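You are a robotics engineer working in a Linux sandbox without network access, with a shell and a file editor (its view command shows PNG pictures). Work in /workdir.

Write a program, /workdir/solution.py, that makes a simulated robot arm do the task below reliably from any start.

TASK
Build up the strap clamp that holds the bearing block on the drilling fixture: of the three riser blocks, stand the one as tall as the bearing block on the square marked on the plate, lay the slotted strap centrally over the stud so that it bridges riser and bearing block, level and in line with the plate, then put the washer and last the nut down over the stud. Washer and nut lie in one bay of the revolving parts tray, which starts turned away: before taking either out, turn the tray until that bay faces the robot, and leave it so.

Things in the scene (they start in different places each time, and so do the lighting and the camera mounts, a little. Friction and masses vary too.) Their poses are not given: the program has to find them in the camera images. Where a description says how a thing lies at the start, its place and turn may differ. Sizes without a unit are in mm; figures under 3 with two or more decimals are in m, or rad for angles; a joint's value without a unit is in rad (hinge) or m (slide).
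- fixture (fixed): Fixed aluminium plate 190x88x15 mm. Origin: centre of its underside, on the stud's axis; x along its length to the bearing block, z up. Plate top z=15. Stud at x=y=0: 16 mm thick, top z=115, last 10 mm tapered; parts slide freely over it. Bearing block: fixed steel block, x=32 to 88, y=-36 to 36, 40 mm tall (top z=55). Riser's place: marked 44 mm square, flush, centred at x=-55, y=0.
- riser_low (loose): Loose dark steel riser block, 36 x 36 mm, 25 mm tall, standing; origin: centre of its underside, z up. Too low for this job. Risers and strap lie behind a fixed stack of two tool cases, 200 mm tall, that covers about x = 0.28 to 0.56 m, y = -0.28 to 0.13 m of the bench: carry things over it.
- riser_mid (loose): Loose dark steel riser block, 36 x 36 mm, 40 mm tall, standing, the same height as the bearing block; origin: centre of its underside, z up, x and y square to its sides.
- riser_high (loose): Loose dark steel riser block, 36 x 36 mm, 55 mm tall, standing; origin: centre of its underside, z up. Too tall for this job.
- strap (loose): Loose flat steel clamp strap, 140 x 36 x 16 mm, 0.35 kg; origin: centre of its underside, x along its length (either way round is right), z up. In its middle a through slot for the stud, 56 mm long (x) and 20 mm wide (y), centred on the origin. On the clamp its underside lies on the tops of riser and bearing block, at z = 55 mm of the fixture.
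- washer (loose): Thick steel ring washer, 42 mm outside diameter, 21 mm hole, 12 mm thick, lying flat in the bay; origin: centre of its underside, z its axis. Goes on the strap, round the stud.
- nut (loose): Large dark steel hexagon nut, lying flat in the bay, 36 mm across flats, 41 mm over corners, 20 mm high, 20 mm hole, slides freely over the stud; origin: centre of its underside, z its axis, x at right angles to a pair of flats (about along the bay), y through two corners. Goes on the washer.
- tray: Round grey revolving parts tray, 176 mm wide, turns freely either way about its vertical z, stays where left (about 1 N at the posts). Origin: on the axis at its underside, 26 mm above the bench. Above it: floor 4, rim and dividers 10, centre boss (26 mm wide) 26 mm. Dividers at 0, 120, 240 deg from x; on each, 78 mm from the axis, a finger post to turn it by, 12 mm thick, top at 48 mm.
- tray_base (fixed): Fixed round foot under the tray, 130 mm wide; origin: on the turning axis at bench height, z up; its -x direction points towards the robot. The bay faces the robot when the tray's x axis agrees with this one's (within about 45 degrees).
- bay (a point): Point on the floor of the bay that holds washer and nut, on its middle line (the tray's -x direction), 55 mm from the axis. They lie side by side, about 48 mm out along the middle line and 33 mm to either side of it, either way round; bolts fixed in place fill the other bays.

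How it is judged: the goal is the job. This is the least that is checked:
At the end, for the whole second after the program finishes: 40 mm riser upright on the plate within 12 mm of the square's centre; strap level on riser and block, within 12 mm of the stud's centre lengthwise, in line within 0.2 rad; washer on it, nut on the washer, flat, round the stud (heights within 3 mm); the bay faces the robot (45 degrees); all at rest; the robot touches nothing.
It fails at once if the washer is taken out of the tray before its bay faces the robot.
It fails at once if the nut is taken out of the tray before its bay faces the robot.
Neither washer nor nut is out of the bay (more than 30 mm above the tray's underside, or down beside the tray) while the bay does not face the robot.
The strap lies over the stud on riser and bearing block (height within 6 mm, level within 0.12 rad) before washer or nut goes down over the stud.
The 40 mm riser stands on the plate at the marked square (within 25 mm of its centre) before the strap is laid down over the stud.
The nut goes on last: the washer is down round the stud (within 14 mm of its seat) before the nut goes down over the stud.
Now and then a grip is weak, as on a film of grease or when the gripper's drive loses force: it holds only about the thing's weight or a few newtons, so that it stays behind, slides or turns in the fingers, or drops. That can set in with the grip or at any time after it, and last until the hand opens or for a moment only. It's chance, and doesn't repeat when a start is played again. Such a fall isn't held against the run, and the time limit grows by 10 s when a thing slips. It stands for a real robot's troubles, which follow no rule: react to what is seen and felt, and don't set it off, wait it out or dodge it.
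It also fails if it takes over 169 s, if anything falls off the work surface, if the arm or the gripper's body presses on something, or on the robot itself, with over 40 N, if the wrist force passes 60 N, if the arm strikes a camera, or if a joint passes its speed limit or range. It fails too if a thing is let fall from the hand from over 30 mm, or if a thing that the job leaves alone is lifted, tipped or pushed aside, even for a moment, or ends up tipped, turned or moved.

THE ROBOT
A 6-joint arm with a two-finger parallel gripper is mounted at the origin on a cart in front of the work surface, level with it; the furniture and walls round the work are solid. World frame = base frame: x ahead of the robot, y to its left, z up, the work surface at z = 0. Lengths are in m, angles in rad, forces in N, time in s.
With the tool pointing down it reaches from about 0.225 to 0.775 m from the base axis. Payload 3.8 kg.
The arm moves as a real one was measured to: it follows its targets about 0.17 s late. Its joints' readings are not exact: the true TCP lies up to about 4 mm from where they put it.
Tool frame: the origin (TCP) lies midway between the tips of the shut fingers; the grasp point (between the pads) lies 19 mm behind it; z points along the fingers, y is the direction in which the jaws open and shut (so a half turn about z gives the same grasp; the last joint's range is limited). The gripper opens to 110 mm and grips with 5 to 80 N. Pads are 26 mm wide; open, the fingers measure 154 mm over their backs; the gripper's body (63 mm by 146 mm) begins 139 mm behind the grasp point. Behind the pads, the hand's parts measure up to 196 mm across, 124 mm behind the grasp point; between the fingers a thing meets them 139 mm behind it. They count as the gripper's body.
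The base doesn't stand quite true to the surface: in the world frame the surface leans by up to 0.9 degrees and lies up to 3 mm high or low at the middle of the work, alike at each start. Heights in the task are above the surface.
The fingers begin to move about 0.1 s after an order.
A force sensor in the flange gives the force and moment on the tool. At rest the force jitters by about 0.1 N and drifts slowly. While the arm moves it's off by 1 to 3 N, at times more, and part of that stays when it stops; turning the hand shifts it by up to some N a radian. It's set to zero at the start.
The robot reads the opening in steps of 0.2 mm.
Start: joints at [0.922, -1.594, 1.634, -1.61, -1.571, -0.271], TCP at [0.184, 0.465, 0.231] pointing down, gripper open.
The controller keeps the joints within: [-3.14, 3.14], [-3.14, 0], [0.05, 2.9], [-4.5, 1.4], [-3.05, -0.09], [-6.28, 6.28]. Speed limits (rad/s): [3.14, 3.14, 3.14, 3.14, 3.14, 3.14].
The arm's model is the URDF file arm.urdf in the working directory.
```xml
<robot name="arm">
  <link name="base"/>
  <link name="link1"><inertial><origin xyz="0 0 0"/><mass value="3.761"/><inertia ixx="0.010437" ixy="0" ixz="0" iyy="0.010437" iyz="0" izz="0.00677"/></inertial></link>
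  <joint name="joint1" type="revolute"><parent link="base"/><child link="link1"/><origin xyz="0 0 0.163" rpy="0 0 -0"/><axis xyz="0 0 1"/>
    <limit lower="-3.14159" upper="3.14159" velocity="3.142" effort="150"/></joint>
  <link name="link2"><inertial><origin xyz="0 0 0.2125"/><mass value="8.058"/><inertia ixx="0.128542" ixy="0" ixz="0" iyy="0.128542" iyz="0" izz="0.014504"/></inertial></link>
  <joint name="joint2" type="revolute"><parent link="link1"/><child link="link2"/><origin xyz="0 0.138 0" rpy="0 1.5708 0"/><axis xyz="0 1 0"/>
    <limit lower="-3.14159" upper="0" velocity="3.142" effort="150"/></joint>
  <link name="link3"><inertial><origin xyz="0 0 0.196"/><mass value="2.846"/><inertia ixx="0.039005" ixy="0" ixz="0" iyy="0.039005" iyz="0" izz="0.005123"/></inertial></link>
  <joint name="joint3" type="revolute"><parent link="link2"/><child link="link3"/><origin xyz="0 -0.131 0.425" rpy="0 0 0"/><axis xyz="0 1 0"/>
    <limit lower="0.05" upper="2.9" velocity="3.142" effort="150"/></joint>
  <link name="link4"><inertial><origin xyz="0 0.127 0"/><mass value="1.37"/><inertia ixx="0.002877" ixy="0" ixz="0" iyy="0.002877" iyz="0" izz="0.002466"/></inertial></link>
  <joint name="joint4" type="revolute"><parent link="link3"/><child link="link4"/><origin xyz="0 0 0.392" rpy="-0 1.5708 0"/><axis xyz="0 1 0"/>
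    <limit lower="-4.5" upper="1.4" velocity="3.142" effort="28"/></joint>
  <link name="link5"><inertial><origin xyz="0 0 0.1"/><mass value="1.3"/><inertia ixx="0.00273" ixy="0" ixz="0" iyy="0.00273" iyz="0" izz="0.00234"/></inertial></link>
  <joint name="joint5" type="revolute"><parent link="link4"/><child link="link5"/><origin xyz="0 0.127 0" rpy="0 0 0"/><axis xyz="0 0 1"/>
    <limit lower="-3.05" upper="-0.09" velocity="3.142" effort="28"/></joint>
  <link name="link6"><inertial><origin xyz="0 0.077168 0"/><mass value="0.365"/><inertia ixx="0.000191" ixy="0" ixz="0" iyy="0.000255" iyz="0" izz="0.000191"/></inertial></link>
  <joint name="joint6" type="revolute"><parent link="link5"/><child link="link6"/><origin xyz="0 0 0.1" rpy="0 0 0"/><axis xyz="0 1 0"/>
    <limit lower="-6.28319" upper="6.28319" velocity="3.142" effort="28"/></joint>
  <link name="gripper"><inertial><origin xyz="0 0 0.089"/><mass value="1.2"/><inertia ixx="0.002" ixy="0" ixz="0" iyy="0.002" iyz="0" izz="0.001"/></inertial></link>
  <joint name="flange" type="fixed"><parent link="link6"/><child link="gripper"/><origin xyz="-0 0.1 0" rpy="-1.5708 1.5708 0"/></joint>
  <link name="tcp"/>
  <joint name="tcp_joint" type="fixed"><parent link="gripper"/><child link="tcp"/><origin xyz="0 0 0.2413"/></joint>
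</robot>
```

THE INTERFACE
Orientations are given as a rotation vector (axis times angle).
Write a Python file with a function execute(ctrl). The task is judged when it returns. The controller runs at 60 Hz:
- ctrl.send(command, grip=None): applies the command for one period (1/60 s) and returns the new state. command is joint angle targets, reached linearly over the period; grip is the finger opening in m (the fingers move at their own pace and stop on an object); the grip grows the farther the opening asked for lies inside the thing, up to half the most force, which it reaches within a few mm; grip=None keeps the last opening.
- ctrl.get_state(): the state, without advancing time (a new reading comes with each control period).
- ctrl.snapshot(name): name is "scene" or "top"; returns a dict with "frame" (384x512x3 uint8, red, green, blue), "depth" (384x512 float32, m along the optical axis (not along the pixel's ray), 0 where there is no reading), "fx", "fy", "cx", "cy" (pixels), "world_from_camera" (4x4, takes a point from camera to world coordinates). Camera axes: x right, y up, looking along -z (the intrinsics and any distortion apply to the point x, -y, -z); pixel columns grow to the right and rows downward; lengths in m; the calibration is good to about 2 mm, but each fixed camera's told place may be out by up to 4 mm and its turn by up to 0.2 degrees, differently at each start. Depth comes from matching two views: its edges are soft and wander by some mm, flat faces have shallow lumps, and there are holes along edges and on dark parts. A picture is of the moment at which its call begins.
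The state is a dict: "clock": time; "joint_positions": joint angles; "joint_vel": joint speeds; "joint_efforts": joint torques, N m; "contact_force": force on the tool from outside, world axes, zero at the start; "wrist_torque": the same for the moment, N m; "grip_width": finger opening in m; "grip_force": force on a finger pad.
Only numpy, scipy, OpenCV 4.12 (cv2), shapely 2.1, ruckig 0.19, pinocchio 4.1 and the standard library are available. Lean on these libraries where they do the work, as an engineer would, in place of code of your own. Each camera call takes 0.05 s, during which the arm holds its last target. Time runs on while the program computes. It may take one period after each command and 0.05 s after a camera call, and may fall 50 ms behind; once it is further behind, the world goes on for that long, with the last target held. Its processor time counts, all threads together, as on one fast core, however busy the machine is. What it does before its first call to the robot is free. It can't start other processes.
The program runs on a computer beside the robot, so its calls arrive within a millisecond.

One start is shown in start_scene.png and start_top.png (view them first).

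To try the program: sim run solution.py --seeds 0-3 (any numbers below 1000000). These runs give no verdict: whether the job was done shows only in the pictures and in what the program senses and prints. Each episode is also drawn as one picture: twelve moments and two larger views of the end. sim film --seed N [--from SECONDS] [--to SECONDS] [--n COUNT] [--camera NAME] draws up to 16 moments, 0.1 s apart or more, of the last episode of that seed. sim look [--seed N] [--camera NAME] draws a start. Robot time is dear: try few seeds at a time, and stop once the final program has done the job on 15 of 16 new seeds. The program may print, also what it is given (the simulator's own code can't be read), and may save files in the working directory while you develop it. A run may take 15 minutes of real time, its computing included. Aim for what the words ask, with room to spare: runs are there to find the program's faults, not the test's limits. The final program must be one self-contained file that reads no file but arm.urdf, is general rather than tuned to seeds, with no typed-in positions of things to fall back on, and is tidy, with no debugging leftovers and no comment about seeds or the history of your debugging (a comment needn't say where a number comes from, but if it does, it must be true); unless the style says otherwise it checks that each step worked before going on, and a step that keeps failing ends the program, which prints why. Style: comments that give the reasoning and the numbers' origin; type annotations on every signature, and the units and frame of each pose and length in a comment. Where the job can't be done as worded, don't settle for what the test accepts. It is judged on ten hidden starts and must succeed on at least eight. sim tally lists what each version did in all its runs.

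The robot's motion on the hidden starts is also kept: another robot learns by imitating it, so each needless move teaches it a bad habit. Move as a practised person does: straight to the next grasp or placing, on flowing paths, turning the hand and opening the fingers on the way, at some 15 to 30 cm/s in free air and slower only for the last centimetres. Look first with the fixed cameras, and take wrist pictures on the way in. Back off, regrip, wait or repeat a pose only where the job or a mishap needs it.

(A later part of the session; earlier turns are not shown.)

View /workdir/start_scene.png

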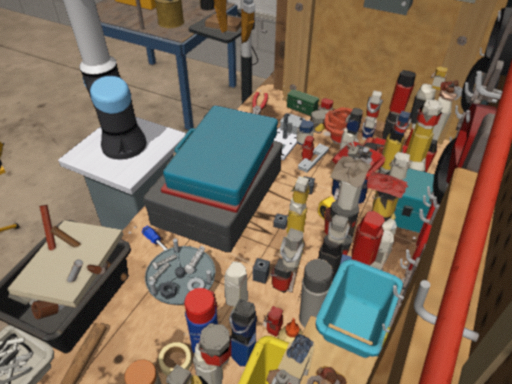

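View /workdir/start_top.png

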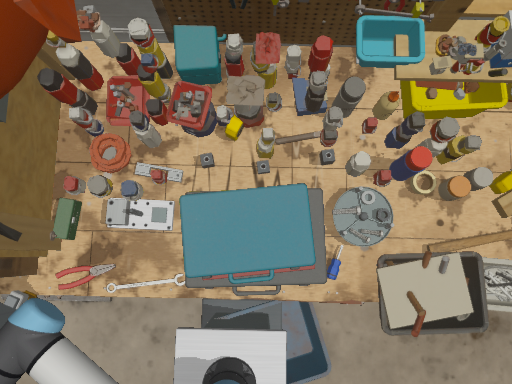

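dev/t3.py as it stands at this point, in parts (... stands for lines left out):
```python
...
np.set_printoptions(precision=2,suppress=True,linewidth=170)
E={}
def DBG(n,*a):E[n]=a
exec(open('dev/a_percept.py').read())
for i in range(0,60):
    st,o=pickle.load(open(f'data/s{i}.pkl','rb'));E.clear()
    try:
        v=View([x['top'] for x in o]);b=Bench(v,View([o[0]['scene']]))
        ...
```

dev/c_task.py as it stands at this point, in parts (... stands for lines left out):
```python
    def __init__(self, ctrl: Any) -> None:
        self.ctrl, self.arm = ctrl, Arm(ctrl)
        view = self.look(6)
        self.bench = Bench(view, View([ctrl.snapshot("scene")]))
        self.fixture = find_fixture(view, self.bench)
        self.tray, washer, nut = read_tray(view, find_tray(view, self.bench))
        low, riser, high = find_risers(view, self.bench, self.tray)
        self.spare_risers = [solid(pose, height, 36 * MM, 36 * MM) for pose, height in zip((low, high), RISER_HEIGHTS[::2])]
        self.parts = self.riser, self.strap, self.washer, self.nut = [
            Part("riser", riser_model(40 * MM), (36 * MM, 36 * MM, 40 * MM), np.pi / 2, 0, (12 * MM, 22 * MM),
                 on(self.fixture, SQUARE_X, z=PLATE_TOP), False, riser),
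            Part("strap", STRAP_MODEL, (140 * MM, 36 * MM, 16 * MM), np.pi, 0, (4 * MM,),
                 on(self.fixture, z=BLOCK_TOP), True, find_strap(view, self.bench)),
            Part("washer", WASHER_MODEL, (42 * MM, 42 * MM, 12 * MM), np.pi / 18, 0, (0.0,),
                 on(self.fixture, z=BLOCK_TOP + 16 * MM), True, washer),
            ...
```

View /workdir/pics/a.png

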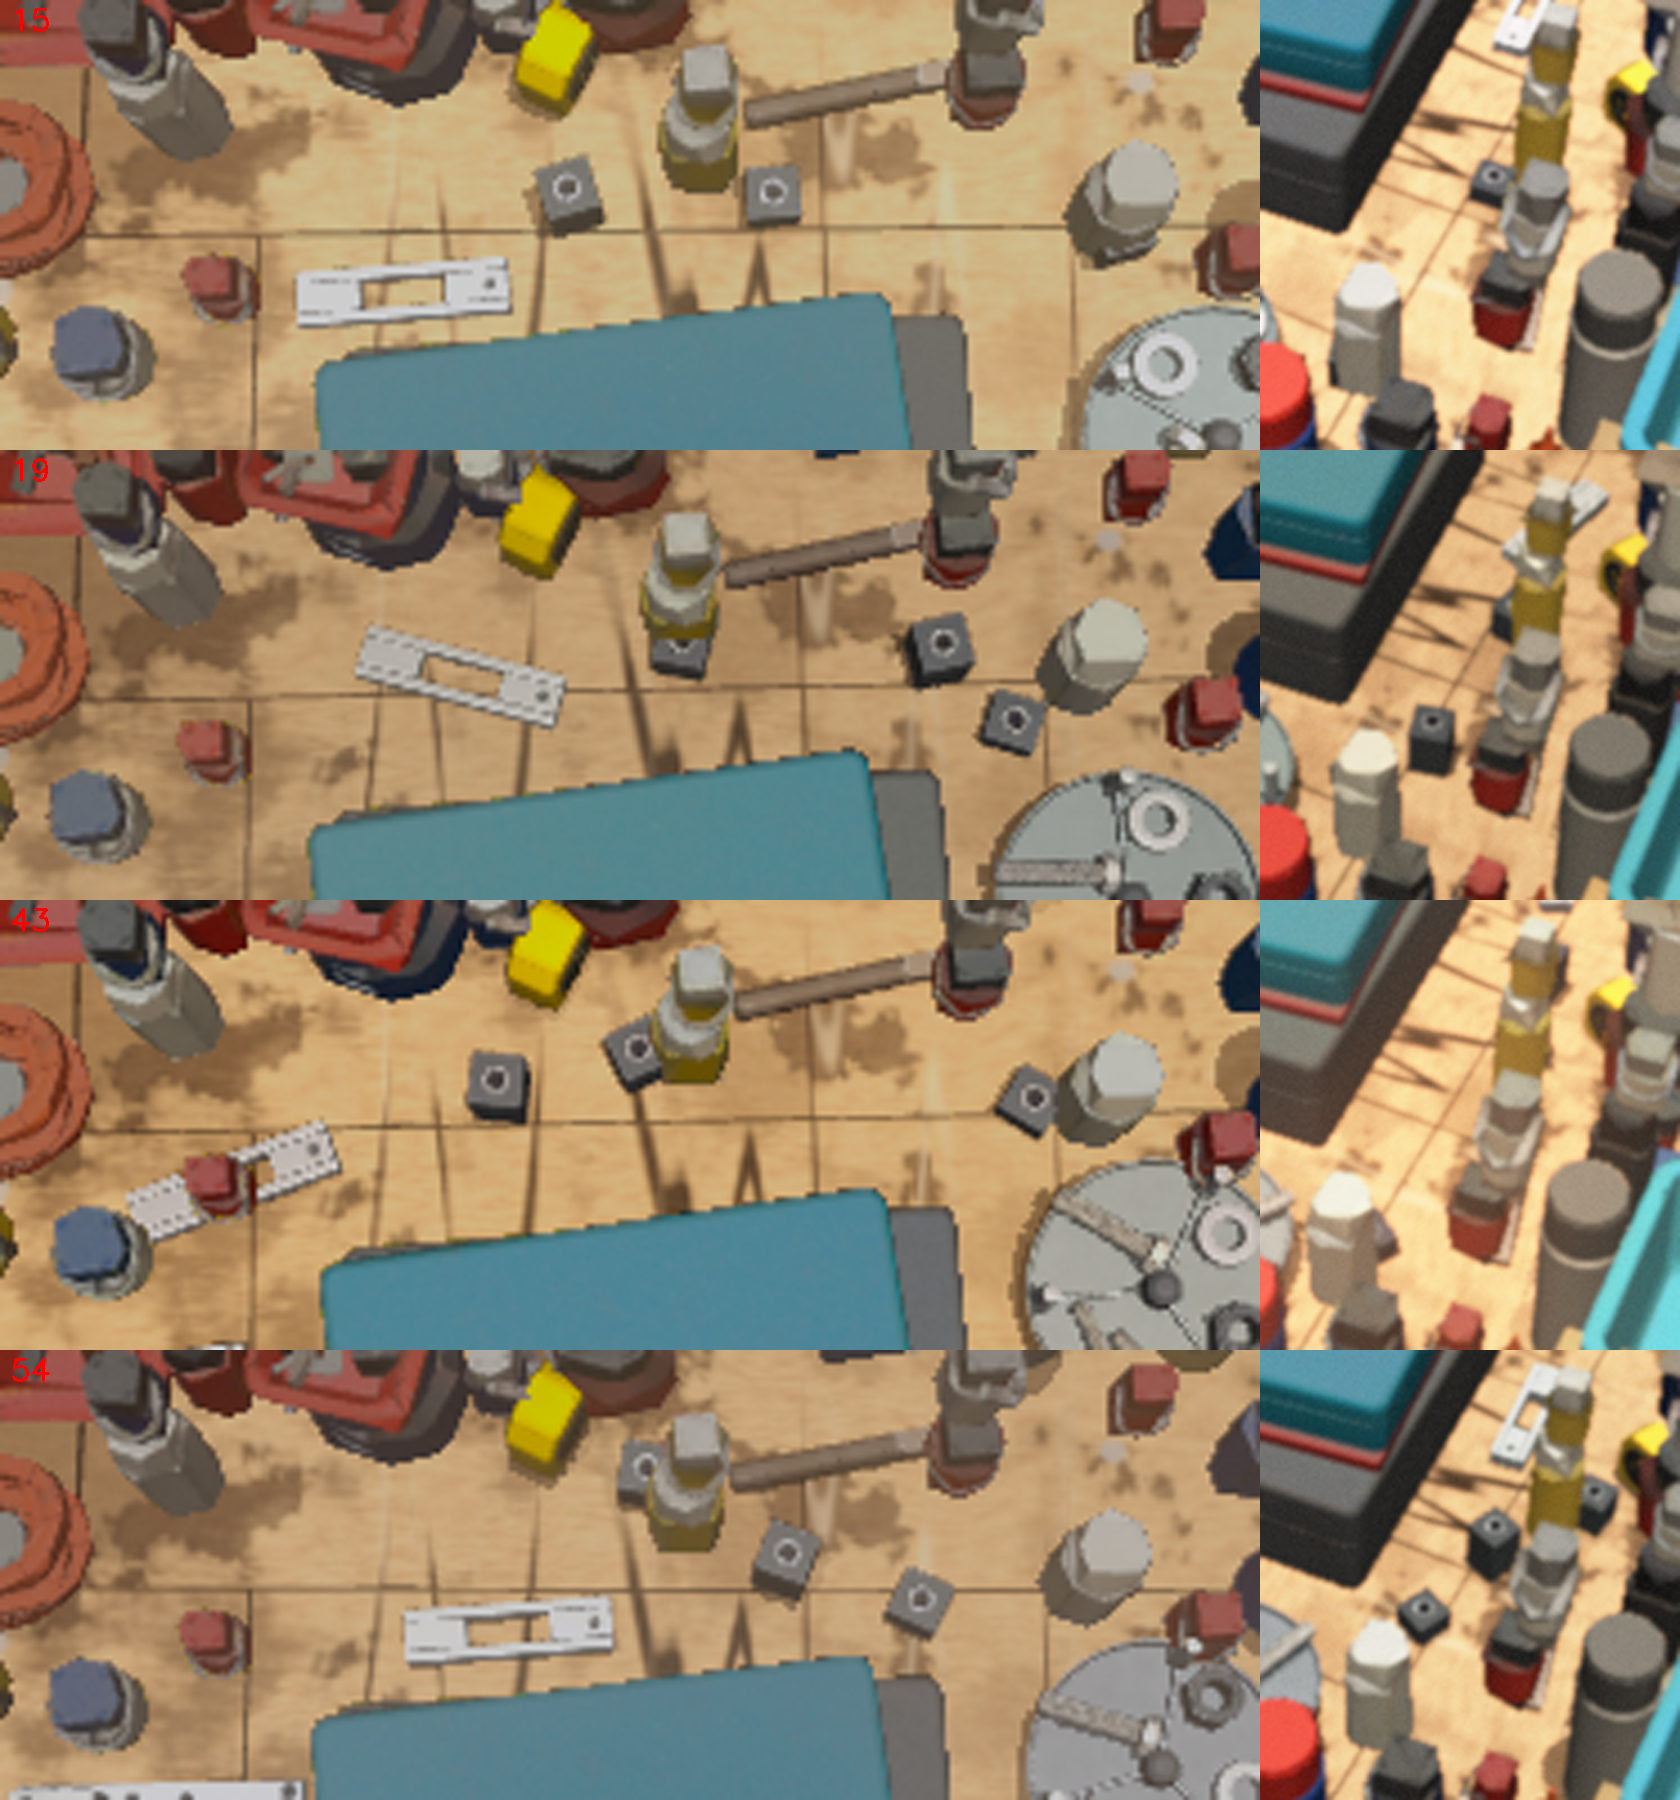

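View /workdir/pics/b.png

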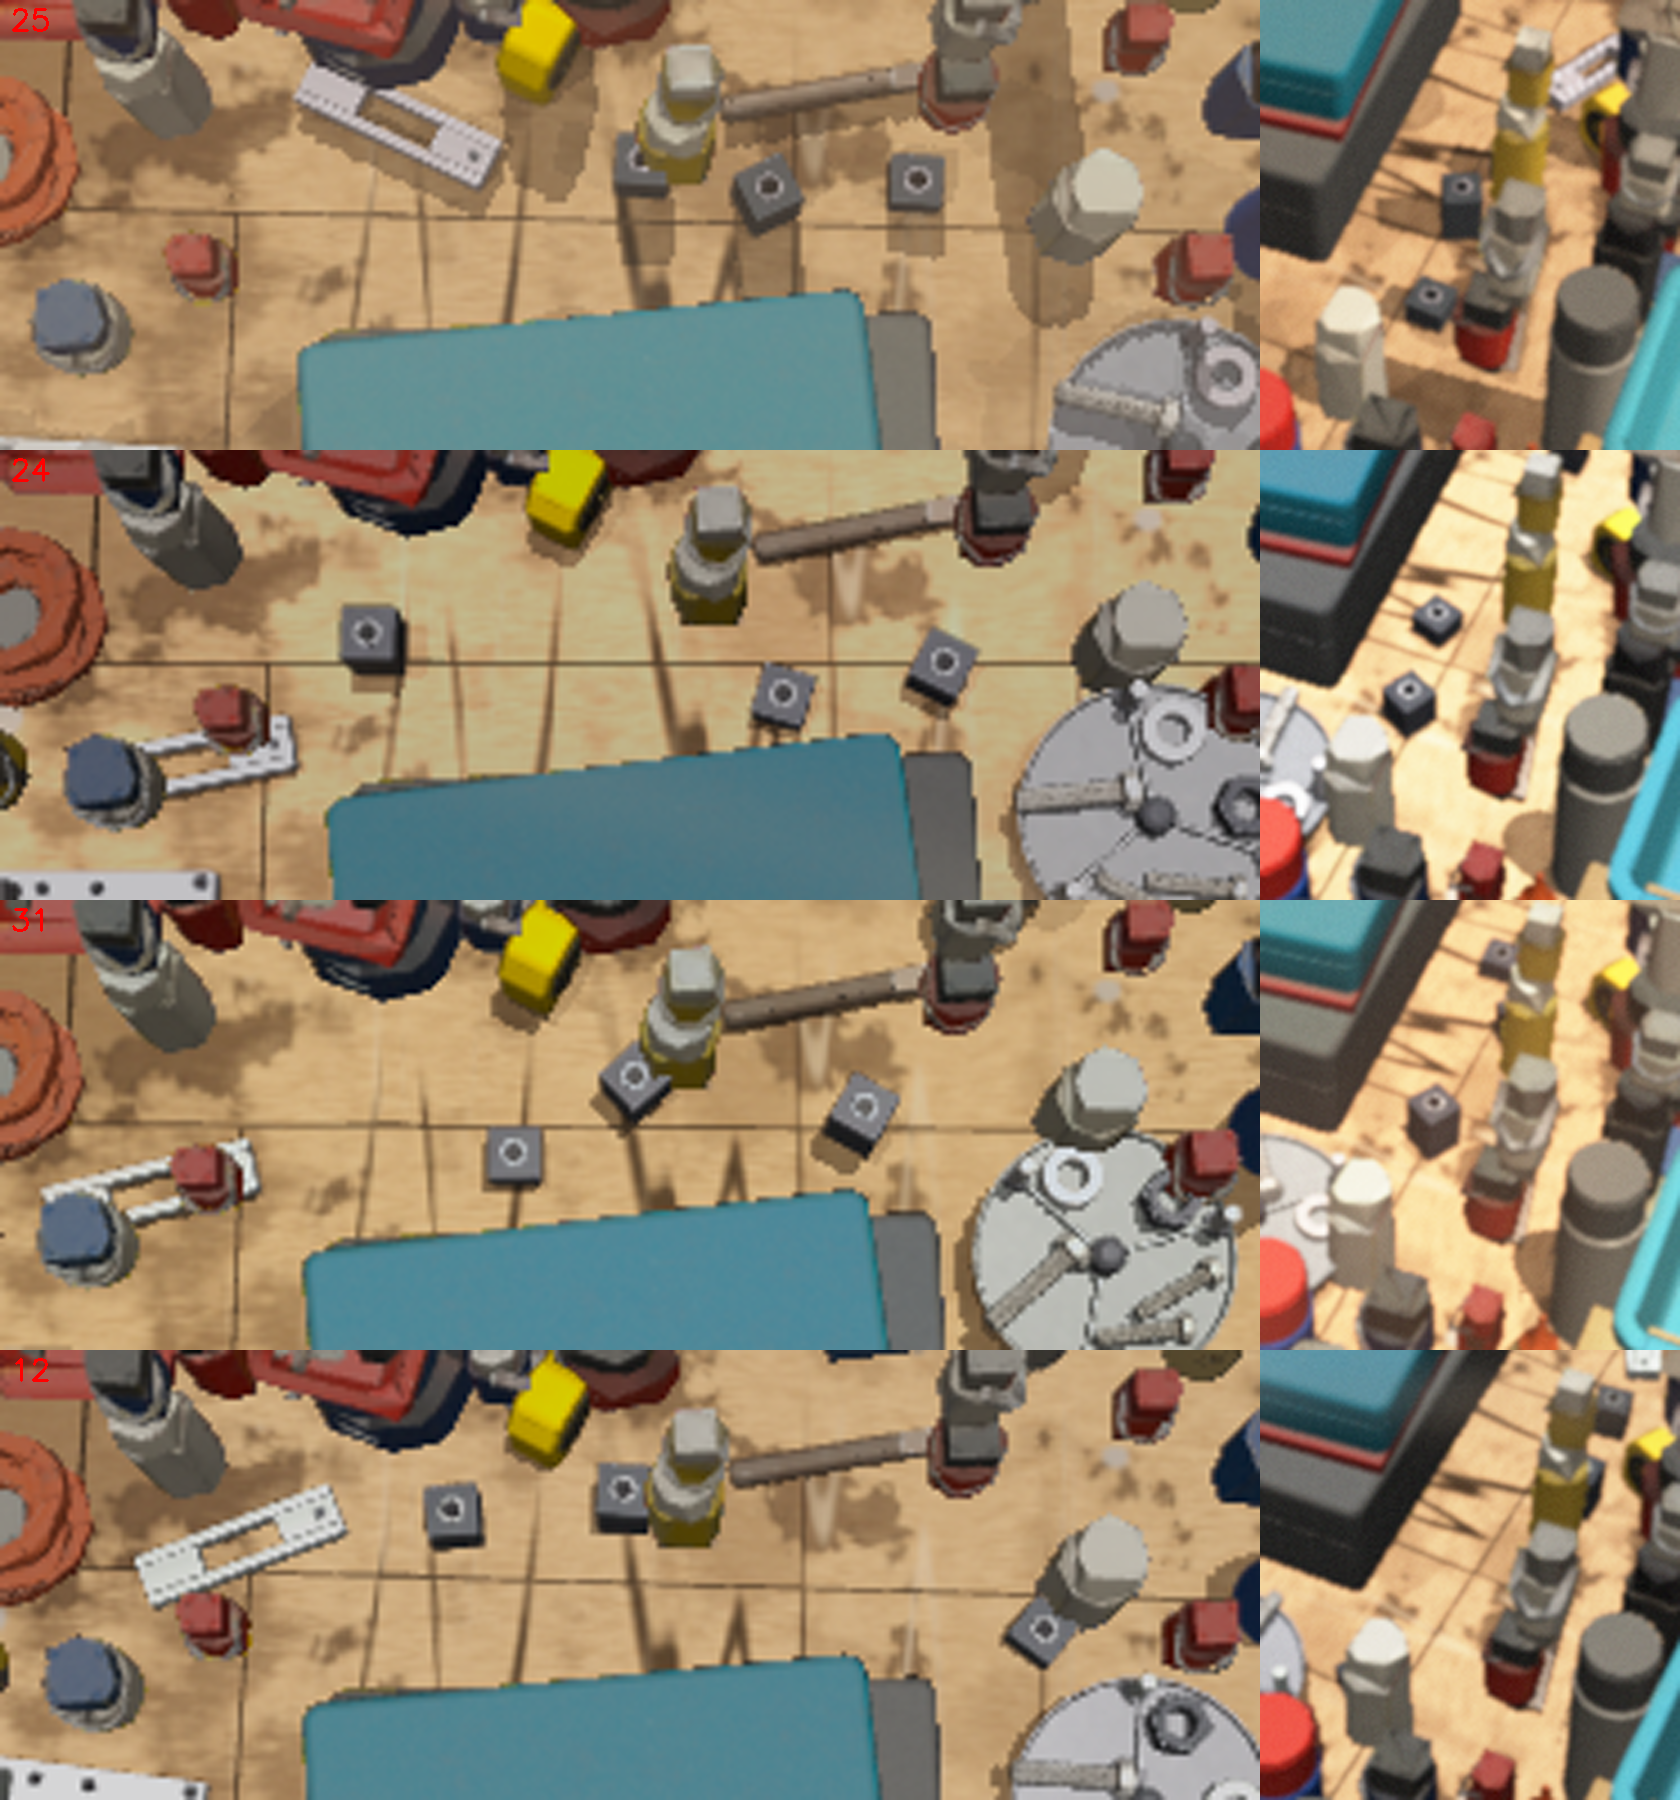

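```bash
cd /workdir; python - <<'E'
import sys;sys.path.insert(0,'dev')
from ed import *
A='dev/a_percept.py'
edit(A,'''GRID = np.stack(np.meshgrid(GRID_X, GRID_Y, indexing="ij"), -1)
''','''GRID = np.stack(np.meshgrid(GRID_X, GRID_Y, indexing="ij"), -1)
IN_REACH = np.linalg.norm(GRID, axis=-1) < REACH[1]
BEHIND_CASES = IN_REACH & (GRID[..., 0] > CASES_AREA[0][1] - 0.05)
''',
'''def grey_patches(view: View, bench: Bench, length: float, width: float, z: float, count: int,
                 bright: bool = False) -> list[Array]:
    """Poses of the `count` best grey rectangles of this size with their tops `z` above the bench."""''',
'''def peaks(response: Array, where: Array, count: int) -> Array:
    """Grid indices (n, 2) of the `count` highest local maxima among the cells `where`."""
    found = (response == ndimage.maximum_filter(response, 7)) & where
    return np.argwhere(found)[np.argsort(-response[found])[:count]]


def grey_patches(view: View, bench: Bench, size: tuple[float, float, float], where: Array, count: int,
                 bright: bool) -> list[Array]:
    """Poses, among the cells `where`, of the `count` likeliest grey boxes of this length, width and height."""
    length, width, z = size''',
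'''    peaks = (best == ndimage.maximum_filter(best, 7)) & (np.linalg.norm(GRID, axis=-1) < REACH[1])
    order = np.argwhere(peaks)[np.argsort(-best[peaks])[:count]]
''','',
'''    best = np.max(responses, 0)
''','',
"for r in responses])]] for i, j in order]","for r in responses])]]\n            for i, j in peaks(np.max(responses, 0), where, count)]",
"0.190, 0.088, PLATE_TOP, 3, bright=True)","(0.190, 0.088, PLATE_TOP), IN_REACH, 3, bright=True)",
"0.156, 0.156, TRAY_Z + TRAY_RIM, 3)   # a square of equal area","(0.156, 0.156, TRAY_Z + TRAY_RIM), IN_REACH, 3, bright=False)   # equal area",
'''                       circle(0, 0, 10, 19, 0, bright=-0.7, grey=0.35, hole=True)])''','''                       circle(0, 0, 10, 19, 0, bright=-0.7, grey=0.35, hole=True),
                       # Its top is lighter than its walls, where those show.
                       polygon(NUT_CORNERS, np.nan, 19, bright=0.7), circle(0, 0, 10.5, np.nan, 19, bright=1, hole=True)])''',
"NUT_MODEL = np.vstack([polygon(20.8 * unit(np.radians(np.arange(30, 390, 60))), 19,","NUT_CORNERS = 20.8 * unit(np.radians(np.arange(30, 390, 60)))\nNUT_MODEL = np.vstack([polygon(NUT_CORNERS, 19,",
'''        inside, outside = (self.sample(self.features, np.dstack([xy + s * normal, z])) for s in (-step, step))
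        contrast = inside - outside
''','''        inside, outside = (self.sample(self.features, np.dstack([xy + s * normal, np.nan_to_num(z)])) for s in (-step, step))
        contrast = (inside - outside) * np.isfinite(z)[..., None]
''',
'''#   x, y, outward normal (2), height where the edge faces away from the camera, height where it
#   faces it (an outline runs along the foot of a visible wall), and the weights of "brighter
#   inside" and "greyer inside". Steel''','''#   x, y, outward normal (2), height where the edge faces away from the camera (NaN: not seen
#   then), height where it faces it (an outline runs along the foot of a visible wall), and the
#   weights of "brighter inside" and "greyer inside".
# Steel''')
between(A,"def find_strap(","def find_tray(",'''def find_strap(view: View, bench: Bench, fixture: Array) -> Array:
    off_plate = np.any(np.abs(turned(GRID - fixture[:2], -fixture[3])) > [0.105, 0.055], -1)
    guesses = grey_patches(view, bench, (0.140, 0.036, 16 * MM), BEHIND_CASES & off_plate, 4, bright=True)
    # Where an end is hidden, the patch is off centre lengthwise.
    fits = [view.fit(STRAP_MODEL[::2], on(g, x), 6 * MM, (-0.08, 0, 0.08)) for g in guesses for x in np.arange(-2, 3) * 15 * MM]
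    return best_fit("strap", [view.fit(STRAP_MODEL, max(fits, key=lambda fit: fit[1])[0], 3 * MM)], 0.25)


''')
between(A,"def find_risers(","def newcomers(",'''def riser_sightings(view: View, bench: Bench, tray: Array) -> list[tuple[Array, float]]:
    """Places where a riser shows, as (pose if it were the 40 mm one, score), best first.

    Bottles can hide most of one. So every place is tried whose middle shows no bare bench and
    that has some dark steel at a riser's height.
    """
    tops = np.dstack([GRID, bench.z(GRID) + RISER_HEIGHTS[1]])
    height = view.sample(bench.seen_z, tops)
    saturation, brightness = view.sample(view.saturation, tops), view.sample(view.features, tops)[..., 0]
    bare = (saturation > 0.3) & (height < 25 * MM)
    steel = (saturation < 0.2) & (brightness < 0.85 * np.median(brightness[bare])) & (height < 70 * MM)
    possible = (BEHIND_CASES & ~ndimage.maximum_filter(bare, 5) & (ndimage.uniform_filter(1.0 * steel, 11) > 0.06)
                & (np.linalg.norm(GRID - tray[:2], axis=-1) > 0.1) & (beside(GRID, bench.cases).min(-1) > 15 * MM))
    model, xy = riser_model(RISER_HEIGHTS[1]), GRID[possible]
    if not len(xy):
        return []
    response = np.zeros(possible.shape)
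    response[possible] = np.max([view.score(model, np.c_[xy, bench.z(xy), np.full(len(xy), yaw)], 3 * MM)
                                 for yaw in RISER_TURNS[::2]], 0)
    DBG('possible', len(xy))
    fits = [view.fit(model, np.r_[GRID[i, j], bench.z(GRID[i, j]), 0], 3 * MM, RISER_TURNS) for i, j in peaks(response, possible, 10)]
    sightings: list[tuple[Array, float]] = []
    for pose, score in sorted(fits, key=lambda fit: -fit[1]):
        if all(np.linalg.norm(pose[:2] - other[:2]) > 40 * MM for other, _ in sightings):
            sightings.append((pose, score))
    return sightings


def find_risers(view: View, side: View, bench: Bench, tray: Array) -> list[Array]:
    """Poses of the low, the 40 mm and the high riser."""
    sightings = riser_sightings(view, bench, tray)
    DBG('risers', np.array([[s, *p[:2]] for p, s in sightings]))
    if len(sightings) < 3 or sightings[1][1] < 0.3:
        raise Failure("the risers are not to be seen")
    poses, misfit = {}, np.zeros((3, 3))
    for i, (pose, quality) in enumerate(sightings[:3]):
        top = pose[:3] + [0, 0, RISER_HEIGHTS[1]]
        patch = top + np.array([[x, y, 0] for x in (-1, 0, 1) for y in (-1, 0, 1)]) * 5 * MM
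        depth_says = np.median(view.sample(bench.seen_z, patch[None])) - pose[2]
        scores = np.zeros((2, 3))
        for j, height in enumerate(RISER_HEIGHTS):
            xy = top[:2] + (view.eye[:2] - top[:2]) * (height - RISER_HEIGHTS[1]) / (view.eye[2] - top[2])
            poses[i, j], scores[0, j] = view.fit(riser_model(height), np.r_[xy, bench.z(xy), pose[3]], 3 * MM)
            scores[1, j] = side.fit(riser_model(height), poses[i, j], 9 * MM)[1]
        # Three witnesses to its height: the depth, and how long its walls look from above and from
        # the side (one size up or down costs about 0.08 of score). Those half hidden count for little.
        trust = np.clip((np.array([quality, scores[1].max()]) - 0.35) / 0.2, 0.02, 1)
        misfit[i] = trust[0] * np.minimum(np.abs(depth_says - np.array(RISER_HEIGHTS)) / (15 * MM), 1) - trust @ scores / 0.08
        DBG('w%d'%i, depth_says*1e3, scores)
    order = optimize.linear_sum_assignment(misfit.T)[1]
    DBG('misfit', misfit, order)
    return [poses[i, j] for j, i in enumerate(order)]


''')
edit(A,"        self.heights = self.height_map(self.cloud) - np.float32(self.depth_error)\n","        self.seen_z = np.nan_to_num(self.cloud[..., 2] - self.depth_error, nan=0.2).astype(np.float32)   # per pixel; holes count as tall\n        self.heights = self.height_map(self.cloud) - np.float32(self.depth_error)\n",
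"FIXTURE_MODEL = np.vstack(","RISER_TURNS = np.radians(np.arange(0, 90, 9))\nFIXTURE_MODEL = np.vstack(")
edit('dev/c_task.py','self.bench = Bench(view, View([ctrl.snapshot("scene")]))','side = View([ctrl.snapshot("scene")])\n        self.bench = Bench(view, side)',"find_risers(view, self.bench","find_risers(view, side, self.bench","find_strap(view, self.bench)","find_strap(view, self.bench, self.fixture)")
E
cat > dev/t3.py <<'E'
import pickle,time,sys,glob
import numpy as np
np.set_printoptions(precision=2,suppress=True,linewidth=250)
E={}
def DBG(n,*a):E[n]=a
exec(open('dev/a_percept.py').read()+open('dev/b_motion.py').read())
cv2.setNumThreads(1)
for i in range(0,60):
    st,o=pickle.load(open(f'data/s{i}.pkl','rb'));E.clear();t=time.process_time()
    try:
        v=View([x['top'] for x in o]);sv=View([o[0]['scene']]);b=Bench(v,sv)
        f=find_fixture(v,b);s=find_strap(v,b,f);tr,w,n=read_tray(v,find_tray(v,b));r=find_risers(v,sv,b,tr)
        m,od=E['misfit'];c=lambda p:sum(m[p[j],j] for j in range(3));mar=min(c(p) for p in itertools.permutations(range(3)) if p[1]!=od[1])-c(od)
        R=E['risers'][0]
        print(i,'%.2fs'%(time.process_time()-t),E['possible'][0],'S',s[:2],'%.2f'%E['strap'][1],np.sort(E['opts'][0])[-2:],'R',R[:4,0],R[2,1:],R[3:4,1:].ravel(),'mid',od[1],'margin %.1f'%mar,np.array([E['w%d'%k][0] for k in od]).round(),*[E['w%d'%k][1][1] for k in od])
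    except Failure as e:print(i,e,E)
E
OMP_NUM_THREADS=1 python dev/t3.py; python dev/t4.py
```

View /workdir/pics/a.png

```text
0 0.49s 602 S [0.61 0.13] 0.78 [0.21 0.74] R [0.71 0.67 0.64 0.23] [ 0.6  -0.05] [0.77 0.04] mid 1 margin 2.9 [24. 37. 52.] [0.41 0.31 0.17] [0.25 0.42 0.32] [0.18 0.28 0.37]
1 0.46s 578 S [0.62 0.13] 0.62 [0.24 0.81] R [0.63 0.63 0.61 0.25] [ 0.59 -0.3 ] [0.76 0.04] mid 0 margin 2.8 [24. 42. 54.] [0.06 0.09 0.05] [0.37 0.35 0.16] [0.24 0.52 0.5 ]
2 0.42s 646 S [0.62 0.1 ] 0.68 [0.23 0.72] R [0.69 0.69 0.64 0.26] [ 0.61 -0.05] [0.77 0.04] mid 0 margin 3.6 [25. 38. 58.] [0.45 0.23 0.23] [0.47 0.48 0.3 ] [0.16 0.17 0.22]
3 0.48s 613 S [0.61 0.14] 0.75 [0.26 0.7 ] R [0.72 0.65 0.59 0.25] [ 0.61 -0.25] [0.53 0.29] mid 0 margin 2.3 [24. 35. 53.] [0.45 0.4  0.12] [0.39 0.38 0.22] [0.16 0.43 0.48]
4 0.44s 912 S [0.56 0.22] 0.62 [0.32 0.78] R [0.7  0.67 0.59 0.33] [ 0.62 -0.28] [0.58 0.16] mid 0 margin 2.1 [23. 34. 51.] [0.31 0.21 0.14] [0.33 0.32 0.19] [0.16 0.41 0.43]
5 0.44s 1200 S [0.68 0.18] 0.78 [0.28 0.95] R [0.72 0.72 0.61 0.36] [ 0.66 -0.24] [0.57 0.33] mid 1 margin 2.8 [25. 41. 55.] [0.4  0.25 0.17] [0.47 0.44 0.26] [0.22 0.4  0.39]
6 0.45s 1327 S [0.67 0.17] 0.78 [0.27 0.66] R [0.68 0.66 0.61 0.29] [ 0.62 -0.12] [0.66 0.11] mid 0 margin 1.8 [26. 41. 57.] [0.43 0.35 0.19] [0.19 0.14 0.09] [0.22 0.51 0.47]
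7 0.45s 685 S [0.68 0.2 ] 0.69 [0.32 0.83] R [0.69 0.63 0.63 0.32] [ 0.62 -0.32] [0.67 0.13] mid 0 margin 2.7 [23. 39. 53.] [0.29 0.14 0.12] [0.41 0.41 0.23] [0.15 0.1  0.11]
8 0.47s 527 S [0.63 0.14] 0.79 [0.23 1.02] R [0.74 0.7  0.65 0.29] [ 0.62 -0.06] [0.77 0.04] mid 1 margin 2.0 [25. 38. 51.] [0.32 0.16 0.11] [0.23 0.25 0.12] [0.2  0.43 0.44]
9 0.49s 886 S [0.61 0.23] 0.67 [0.31 0.91] R [0.73 0.66 0.6  0.35] [ 0.64 -0.23] [0.6  0.16] mid 1 margin 2.1 [25. 40. 47.] [0.49 0.49 0.24] [0.39 0.4  0.3 ] [0.14 0.07 0.14]
10 0.46s 601 S [0.62 0.2 ] 0.57 [0.25 0.71] R [0.64 0.63 0.52 0.26] [ 0.63 -0.07] [0.55 0.31] mid 1 margin 2.2 [25. 39. 52.] [0.31 0.28 0.14] [0.11 0.1  0.08] [0.1  0.15 0.14]
11 0.45s 613 S [0.64 0.15] 0.81 [0.23 0.79] R [0.7  0.67 0.65 0.24] [0.63 0.02] [0.54 0.28] mid 0 margin 2.7 [24. 40. 57.] [0.05 0.06 0.11] [0.47 0.45 0.25] [0.27 0.47 0.51]
12 0.46s 766 S [0.65 0.22] 0.82 [0.27 0.88] R [0.73 0.63 0.55 0.26] [ 0.6  -0.32] [ 0.64 -0.35] mid 0 margin 2.6 [27. 40. 55.] [0.17 0.13 0.13] [0.33 0.37 0.15] [0.16 0.21 0.23]
13 0.57s 917 S [0.68 0.12] 0.75 [0.2 0.8] R [0.69 0.54 0.5  0.28] [ 0.72 -0.06] [0.51 0.32] mid 0 margin 2.8 [28. 41. 57.] [0.27 0.19 0.24] [0.48 0.52 0.45] [0.25 0.4  0.45]
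14 0.55s 520 S [0.66 0.18] 0.66 [0.31 0.83] R [0.73 0.7  0.63 0.28] [ 0.59 -0.05] [ 0.64 -0.35] mid 0 margin 3.2 [26. 42. 55.] [0.39 0.15 0.16] [0.17 0.2  0.09] [0.15 0.4  0.43]
15 0.59s 836 S [0.59 0.11] 0.71 [0.28 0.77] R [0.61 0.57 0.24 0.22] [0.77 0.04] [0.55 0.32] mid 2 margin 1.0 [ 24. 100.  54.] [0.45 0.21 0.17] [0.15 0.11 0.18] [0.22 0.11 0.08]
16 0.45s 674 S [0.61 0.21] 0.59 [0.29 0.79] R [0.74 0.69 0.58 0.28] [ 0.64 -0.3 ] [0.77 0.04] mid 0 margin 4.5 [25. 38. 55.] [0.43 0.24 0.19] [0.21 0.31 0.29] [0.29 0.24 0.56]
17 0.43s 598 S [0.64 0.18] 0.75 [0.29 0.67] R [0.68 0.65 0.61 0.24] [0.62 0.03] [0.54 0.34] mid 0 margin 1.9 [25. 36. 54.] [0.06 0.09 0.08] [0.49 0.48 0.26] [0.31 0.49 0.5 ]
18 0.45s 527 S [0.62 0.13] 0.65 [0.21 0.78] R [0.67 0.64 0.26 0.26] [0.77 0.04] [ 0.64 -0.34] mid 0 margin 3.2 [23. 40. 98.] [0.37 0.21 0.16] [0.44 0.49 0.19] [0.12 0.1  0.1 ]
19 0.48s 689 S [0.64 0.07] 0.65 [0.23 0.84] R [0.73 0.58 0.37 0.27] [ 0.66 -0.08] [ 0.64 -0.34] mid 2 margin 1.0 [23. 43. 57.] [0.09 0.07 0.12] [0.2  0.2  0.08] [0.3  0.53 0.53]
20 0.58s 515 S [0.65 0.19] 0.78 [0.28 0.68] R [0.7  0.63 0.61 0.23] [ 0.63 -0.09] [0.54 0.34] mid 0 margin 2.7 [27. 38. 55.] [0.43 0.38 0.17] [0.07 0.05 0.08] [0.21 0.42 0.45]
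21 0.57s 771 S [0.62 0.23] 0.61 [0.27 0.78] R [0.63 0.59 0.48 0.24] [0.7  0.08] [0.77 0.04] mid 0 margin 2.2 [24. 42. 55.] [0.28 0.14 0.13] [0.33 0.35 0.31] [0.1  0.1  0.12]
22 0.57s 610 S [0.61 0.19] 0.69 [0.25 0.9 ] R [0.73 0.72 0.63 0.26] [ 0.6  -0.08] [ 0.64 -0.35] mid 1 margin 3.2 [25. 40. 55.] [0.43 0.34 0.15] [0.4  0.43 0.36] [0.09 0.13 0.1 ]
23 0.64s 628 S [0.64 0.21] 0.79 [0.28 0.67] R [0.7  0.53 0.51 0.23] [ 0.63 -0.33] [0.55 0.34] mid 2 margin 2.5 [24. 44. 56.] [0.24 0.24 0.13] [0.11 0.11 0.12] [0.21 0.37 0.41]
24 the strap is not to be seen (best match 0.22) {'fixture': (array([ 0.44,  0.34, -0.  ,  1.58]), 0.7347145138900606), 'strap': (array([ 0.6 , -0.38,  0.  ,  0.22]), 0.2227740844298916)}
25 0.76s 711 S [0.69 0.1 ] 0.68 [0.25 0.61] R [0.57 0.56 0.43 0.25] [ 0.66 -0.06] [0.72 0.14] mid 2 margin 1.1 [22. 49. 48.] [0.59 0.27 0.15] [0.01 0.08 0.12] [0.32 0.52 0.57]
26 0.65s 1154 S [0.68 0.13] 0.72 [0.22 0.87] R [0.7  0.64 0.61 0.27] [0.6  0.08] [0.55 0.28] mid 0 margin 3.3 [20. 41. 53.] [0.3  0.14 0.13] [0.49 0.54 0.26] [0.25 0.47 0.48]
27 0.60s 626 S [0.53 0.26] 0.62 [0.3  0.79] R [0.7  0.63 0.62 0.29] [ 0.64 -0.19] [ 0.64 -0.35] mid 1 margin 3.3 [21. 39. 52.] [0.48 0.27 0.19] [0.2  0.2  0.14] [0.14 0.27 0.3 ]
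28 0.63s 742 S [0.61 0.16] 0.79 [0.26 0.95] R [0.72 0.72 0.67 0.29] [ 0.62 -0.01] [ 0.64 -0.34] mid 1 margin 3.3 [25. 42. 53.] [0.33 0.23 0.19] [0.45 0.49 0.26] [0.2  0.48 0.46]
29 0.60s 660 S [0.66 0.17] 0.77 [0.23 0.94] R [0.73 0.67 0.62 0.27] [0.63 0.04] [ 0.64 -0.35] mid 0 margin 2.3 [24. 38. 54.] [0.1  0.07 0.07] [0.53 0.49 0.22] [0.25 0.47 0.5 ]
30 0.62s 1000 S [0.64 0.08] 0.74 [0.34 0.88] R [0.71 0.68 0.55 0.3 ] [ 0.63 -0.31] [0.55 0.34] mid 0 margin 2.8 [24. 39. 62.] [0.24 0.17 0.12] [0.53 0.56 0.3 ] [0.3  0.46 0.52]
31 the strap is not to be seen (best match 0.24) {'fixture': (array([ 0.43,  0.27, -0.  ,  1.56]), 0.7574637285971498), 'strap': (array([ 0.58, -0.35,  0.  ,  2.04]), 0.2406635086694168)}
32 0.61s 888 S [0.62 0.21] 0.69 [0.31 0.81] R [0.7  0.7  0.58 0.29] [ 0.66 -0.19] [ 0.64 -0.34] mid 0 margin 2.5 [22. 42. 56.] [0.51 0.22 0.16] [0.35 0.35 0.16] [0.31 0.44 0.44]
33 0.60s 672 S [0.6 0.1] 0.72 [0.37 0.72] R [0.69 0.65 0.29 0.29] [0.71 0.09] [ 0.64 -0.35] mid 1 margin 0.7 [29. 36. 53.] [0.24 0.2  0.11] [0.5  0.51 0.25] [0.22 0.5  0.54]
34 0.59s 384 S [0.68 0.17] 0.71 [0.26 0.74] R [0.64 0.61 0.56 0.22] [ 0.66 -0.04] [0.55 0.31] mid 0 margin 2.8 [25. 39. 52.] [0.06 0.09 0.13] [0.44 0.42 0.36] [0.17 0.25 0.27]
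35 0.57s 502 S [0.62 0.08] 0.68 [0.18 0.68] R [0.58 0.53 0.43 0.24] [0.71 0.12] [0.77 0.04] mid 0 margin 3.3 [23. 37. 54.] [0.49 0.21 0.2 ] [0.38 0.42 0.14] [0.23 0.21 0.23]
36 0.58s 700 S [0.65 0.16] 0.74 [0.19 0.81] R [0.66 0.64 0.6  0.26] [ 0.64 -0.02] [0.76 0.04] mid 0 margin 4.2 [23. 42. 54.] [0.14 0.14 0.13] [0.35 0.48 0.25] [0.29 0.34 0.45]
37 0.62s 1093 S [0.63 0.06] 0.69 [0.26 0.83] R [0.63 0.61 0.36 0.34] [ 0.68 -0.06] [0.58 0.27] mid 0 margin 0.4 [48. 39. 54.] [0.07 0.08 0.08] [0.11 0.11 0.11] [0.16 0.31 0.25]
38 0.59s 1197 S [0.65 0.09] 0.68 [0.26 0.74] R [0.68 0.66 0.56 0.36] [ 0.64 -0.3 ] [0.58 0.19] mid 0 margin 3.0 [26. 39. 55.] [0.36 0.2  0.11] [0.47 0.45 0.26] [0.29 0.55 0.5 ]
39 0.57s 591 S [0.6  0.21] 0.60 [0.21 0.86] R [0.72 0.69 0.26 0.25] [ 0.64 -0.35] [0.77 0.04] mid 1 margin 0.8 [108.  39.  55.] [0.11 0.12 0.1 ] [0.27 0.28 0.13] [0.26 0.43 0.45]
40 0.45s 943 S [0.67 0.19] 0.62 [0.21 0.81] R [0.65 0.63 0.59 0.26] [ 0.67 -0.05] [0.52 0.37] mid 0 margin 3.6 [22. 37. 54.] [0.49 0.24 0.23] [0.19 0.44 0.2 ] [0.04 0.04 0.12]
41 0.43s 676 S [0.58 0.21] 0.68 [0.19 0.72] R [0.67 0.57 0.24 0.23] [0.56 0.22] [0.55 0.29] mid 0 margin 1.3 [42. 41. 55.] [0.15 0.11 0.12] [0.46 0.47 0.21] [0.19 0.42 0.52]
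42 0.47s 803 S [0.65 0.11] 0.72 [0.36 0.8 ] R [0.63 0.61 0.61 0.22] [ 0.61 -0.15] [0.77 0.04] mid 1 margin 3.2 [24. 39. 56.] [0.55 0.49 0.22] [0.52 0.49 0.23] [0.11 0.22 0.21]
43 0.54s 530 S [0.59 0.22] 0.48 [0.26 0.82] R [0.74 0.56 0.53 0.27] [ 0.63 -0.31] [0.55 0.28] mid 1 margin 1.7 [25. 48. 56.] [0.15 0.11 0.1 ] [0.06 0.11 0.11] [0.05 0.1  0.08]
44 0.61s 687 S [0.66 0.11] 0.73 [0.23 0.66] R [0.73 0.73 0.47 0.29] [ 0.71 -0.06] [0.52 0.34] mid 0 margin 3.0 [52. 43. 55.] [0.49 0.21 0.2 ] [0.52 0.5  0.24] [0.25 0.57 0.6 ]
45 0.45s 515 S [0.59 0.23] 0.61 [0.21 0.63] R [0.69 0.65 0.55 0.24] [ 0.65 -0.27] [0.77 0.04] mid 0 margin 4.2 [22. 39. 54.] [0.52 0.41 0.24] [0.12 0.34 0.35] [0.16 0.16 0.42]
46 0.47s 990 S [0.64 0.15] 0.74 [0.24 0.74] R [0.72 0.6  0.58 0.3 ] [ 0.64 -0.14] [ 0.64 -0.35] mid 0 margin 2.8 [24. 38. 53.] [0.43 0.37 0.19] [0.18 0.2  0.15] [0.15 0.32 0.27]
47 0.47s 923 S [0.61 0.15] 0.80 [0.23 0.88] R [0.77 0.67 0.31 0.28] [0.53 0.2 ] [0.77 0.05] mid 0 margin 1.0 [11. 41. 55.] [0.09 0.09 0.07] [0.42 0.43 0.18] [0.11 0.08 0.08]
48 0.47s 466 S [0.59 0.13] 0.82 [0.31 0.77] R [0.72 0.69 0.64 0.26] [ 0.61 -0.13] [0.77 0.04] mid 1 margin 2.7 [23. 40. 53.] [0.45 0.18 0.25] [0.58 0.49 0.26] [0.31 0.42 0.37]
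49 0.49s 1011 S [0.69 0.13] 0.70 [0.2 0.9] R [0.69 0.65 0.61 0.28] [ 0.61 -0.27] [0.55 0.25] mid 1 margin 2.2 [29. 39. 56.] [0.27 0.26 0.11] [0.5  0.52 0.47] [0.13 0.11 0.14]
50 0.47s 811 S [0.67 0.23] 0.70 [0.31 0.79] R [0.69 0.65 0.55 0.25] [ 0.62 -0.33] [0.52 0.27] mid 0 margin 2.4 [27. 38. 64.] [0.27 0.15 0.13] [0.42 0.45 0.19] [0.13 0.1  0.09]
51 0.44s 572 S [0.64 0.18] 0.76 [0.23 0.83] R [0.76 0.72 0.63 0.26] [0.64 0.01] [0.77 0.04] mid 1 margin 3.2 [25. 39. 52.] [0.16 0.13 0.12] [0.46 0.51 0.22] [0.19 0.5  0.54]
52 0.47s 433 S [0.6  0.19] 0.66 [0.21 0.75] R [0.73 0.69 0.63 0.23] [ 0.62 -0.23] [0.77 0.04] mid 0 margin 2.9 [26. 43. 58.] [0.57 0.44 0.17] [0.11 0.08 0.03] [0.26 0.44 0.49]
53 0.44s 703 S [0.63 0.13] 0.77 [0.24 0.88] R [0.69 0.61 0.26 0.26] [ 0.63 -0.33] [0.77 0.04] mid 0 margin 0.9 [51. 40. 55.] [0.11 0.12 0.12] [0.5  0.47 0.35] [0.25 0.22 0.33]
54 0.45s 626 S [0.6  0.03] 0.74 [0.2  0.75] R [0.58 0.58 0.47 0.26] [ 0.71 -0.06] [0.77 0.04] mid 2 margin 2.0 [26. 57. 56.] [0.49 0.29 0.18] [0.44 0.39 0.18] [0.2  0.5  0.52]
55 0.46s 977 S [0.65 0.21] 0.83 [0.24 0.84] R [0.65 0.59 0.57 0.36] [0.69 0.09] [0.64 0.15] mid 0 margin 2.3 [30. 38. 54.] [0.3  0.1  0.16] [0.18 0.16 0.13] [0.12 0.13 0.14]
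56 0.48s 844 S [0.65 0.16] 0.76 [0.25 0.71] R [0.72 0.66 0.62 0.26] [ 0.61 -0.19] [0.51 0.35] mid 1 margin 4.4 [23. 39. 53.] [0.51 0.35 0.24] [0.15 0.15 0.07] [0.2  0.18 0.5 ]
57 0.45s 671 S [0.63 0.17] 0.74 [0.28 0.87] R [0.74 0.74 0.63 0.28] [ 0.59 -0.3 ] [ 0.64 -0.35] mid 1 margin 3.1 [24. 39. 56.] [0.13 0.16 0.09] [0.53 0.55 0.28] [0.15 0.25 0.27]
58 0.64s 740 S [0.69 0.19] 0.65 [0.24 0.75] R [0.63 0.62 0.3  0.25] [0.7  0.13] [ 0.66 -0.08] mid 1 margin 1.1 [19. 43. 54.] [0.21 0.16 0.13] [0.38 0.4  0.34] [0.12 0.4  0.42]
59 0.65s 1078 S [0.63 0.16] 0.75 [0.27 0.79] R [0.72 0.7  0.63 0.3 ] [ 0.6  -0.13] [0.55 0.27] mid 0 margin 3.2 [26. 39. 52.] [0.49 0.36 0.19] [0.54 0.53 0.41] [0.26 0.39 0.45]
```

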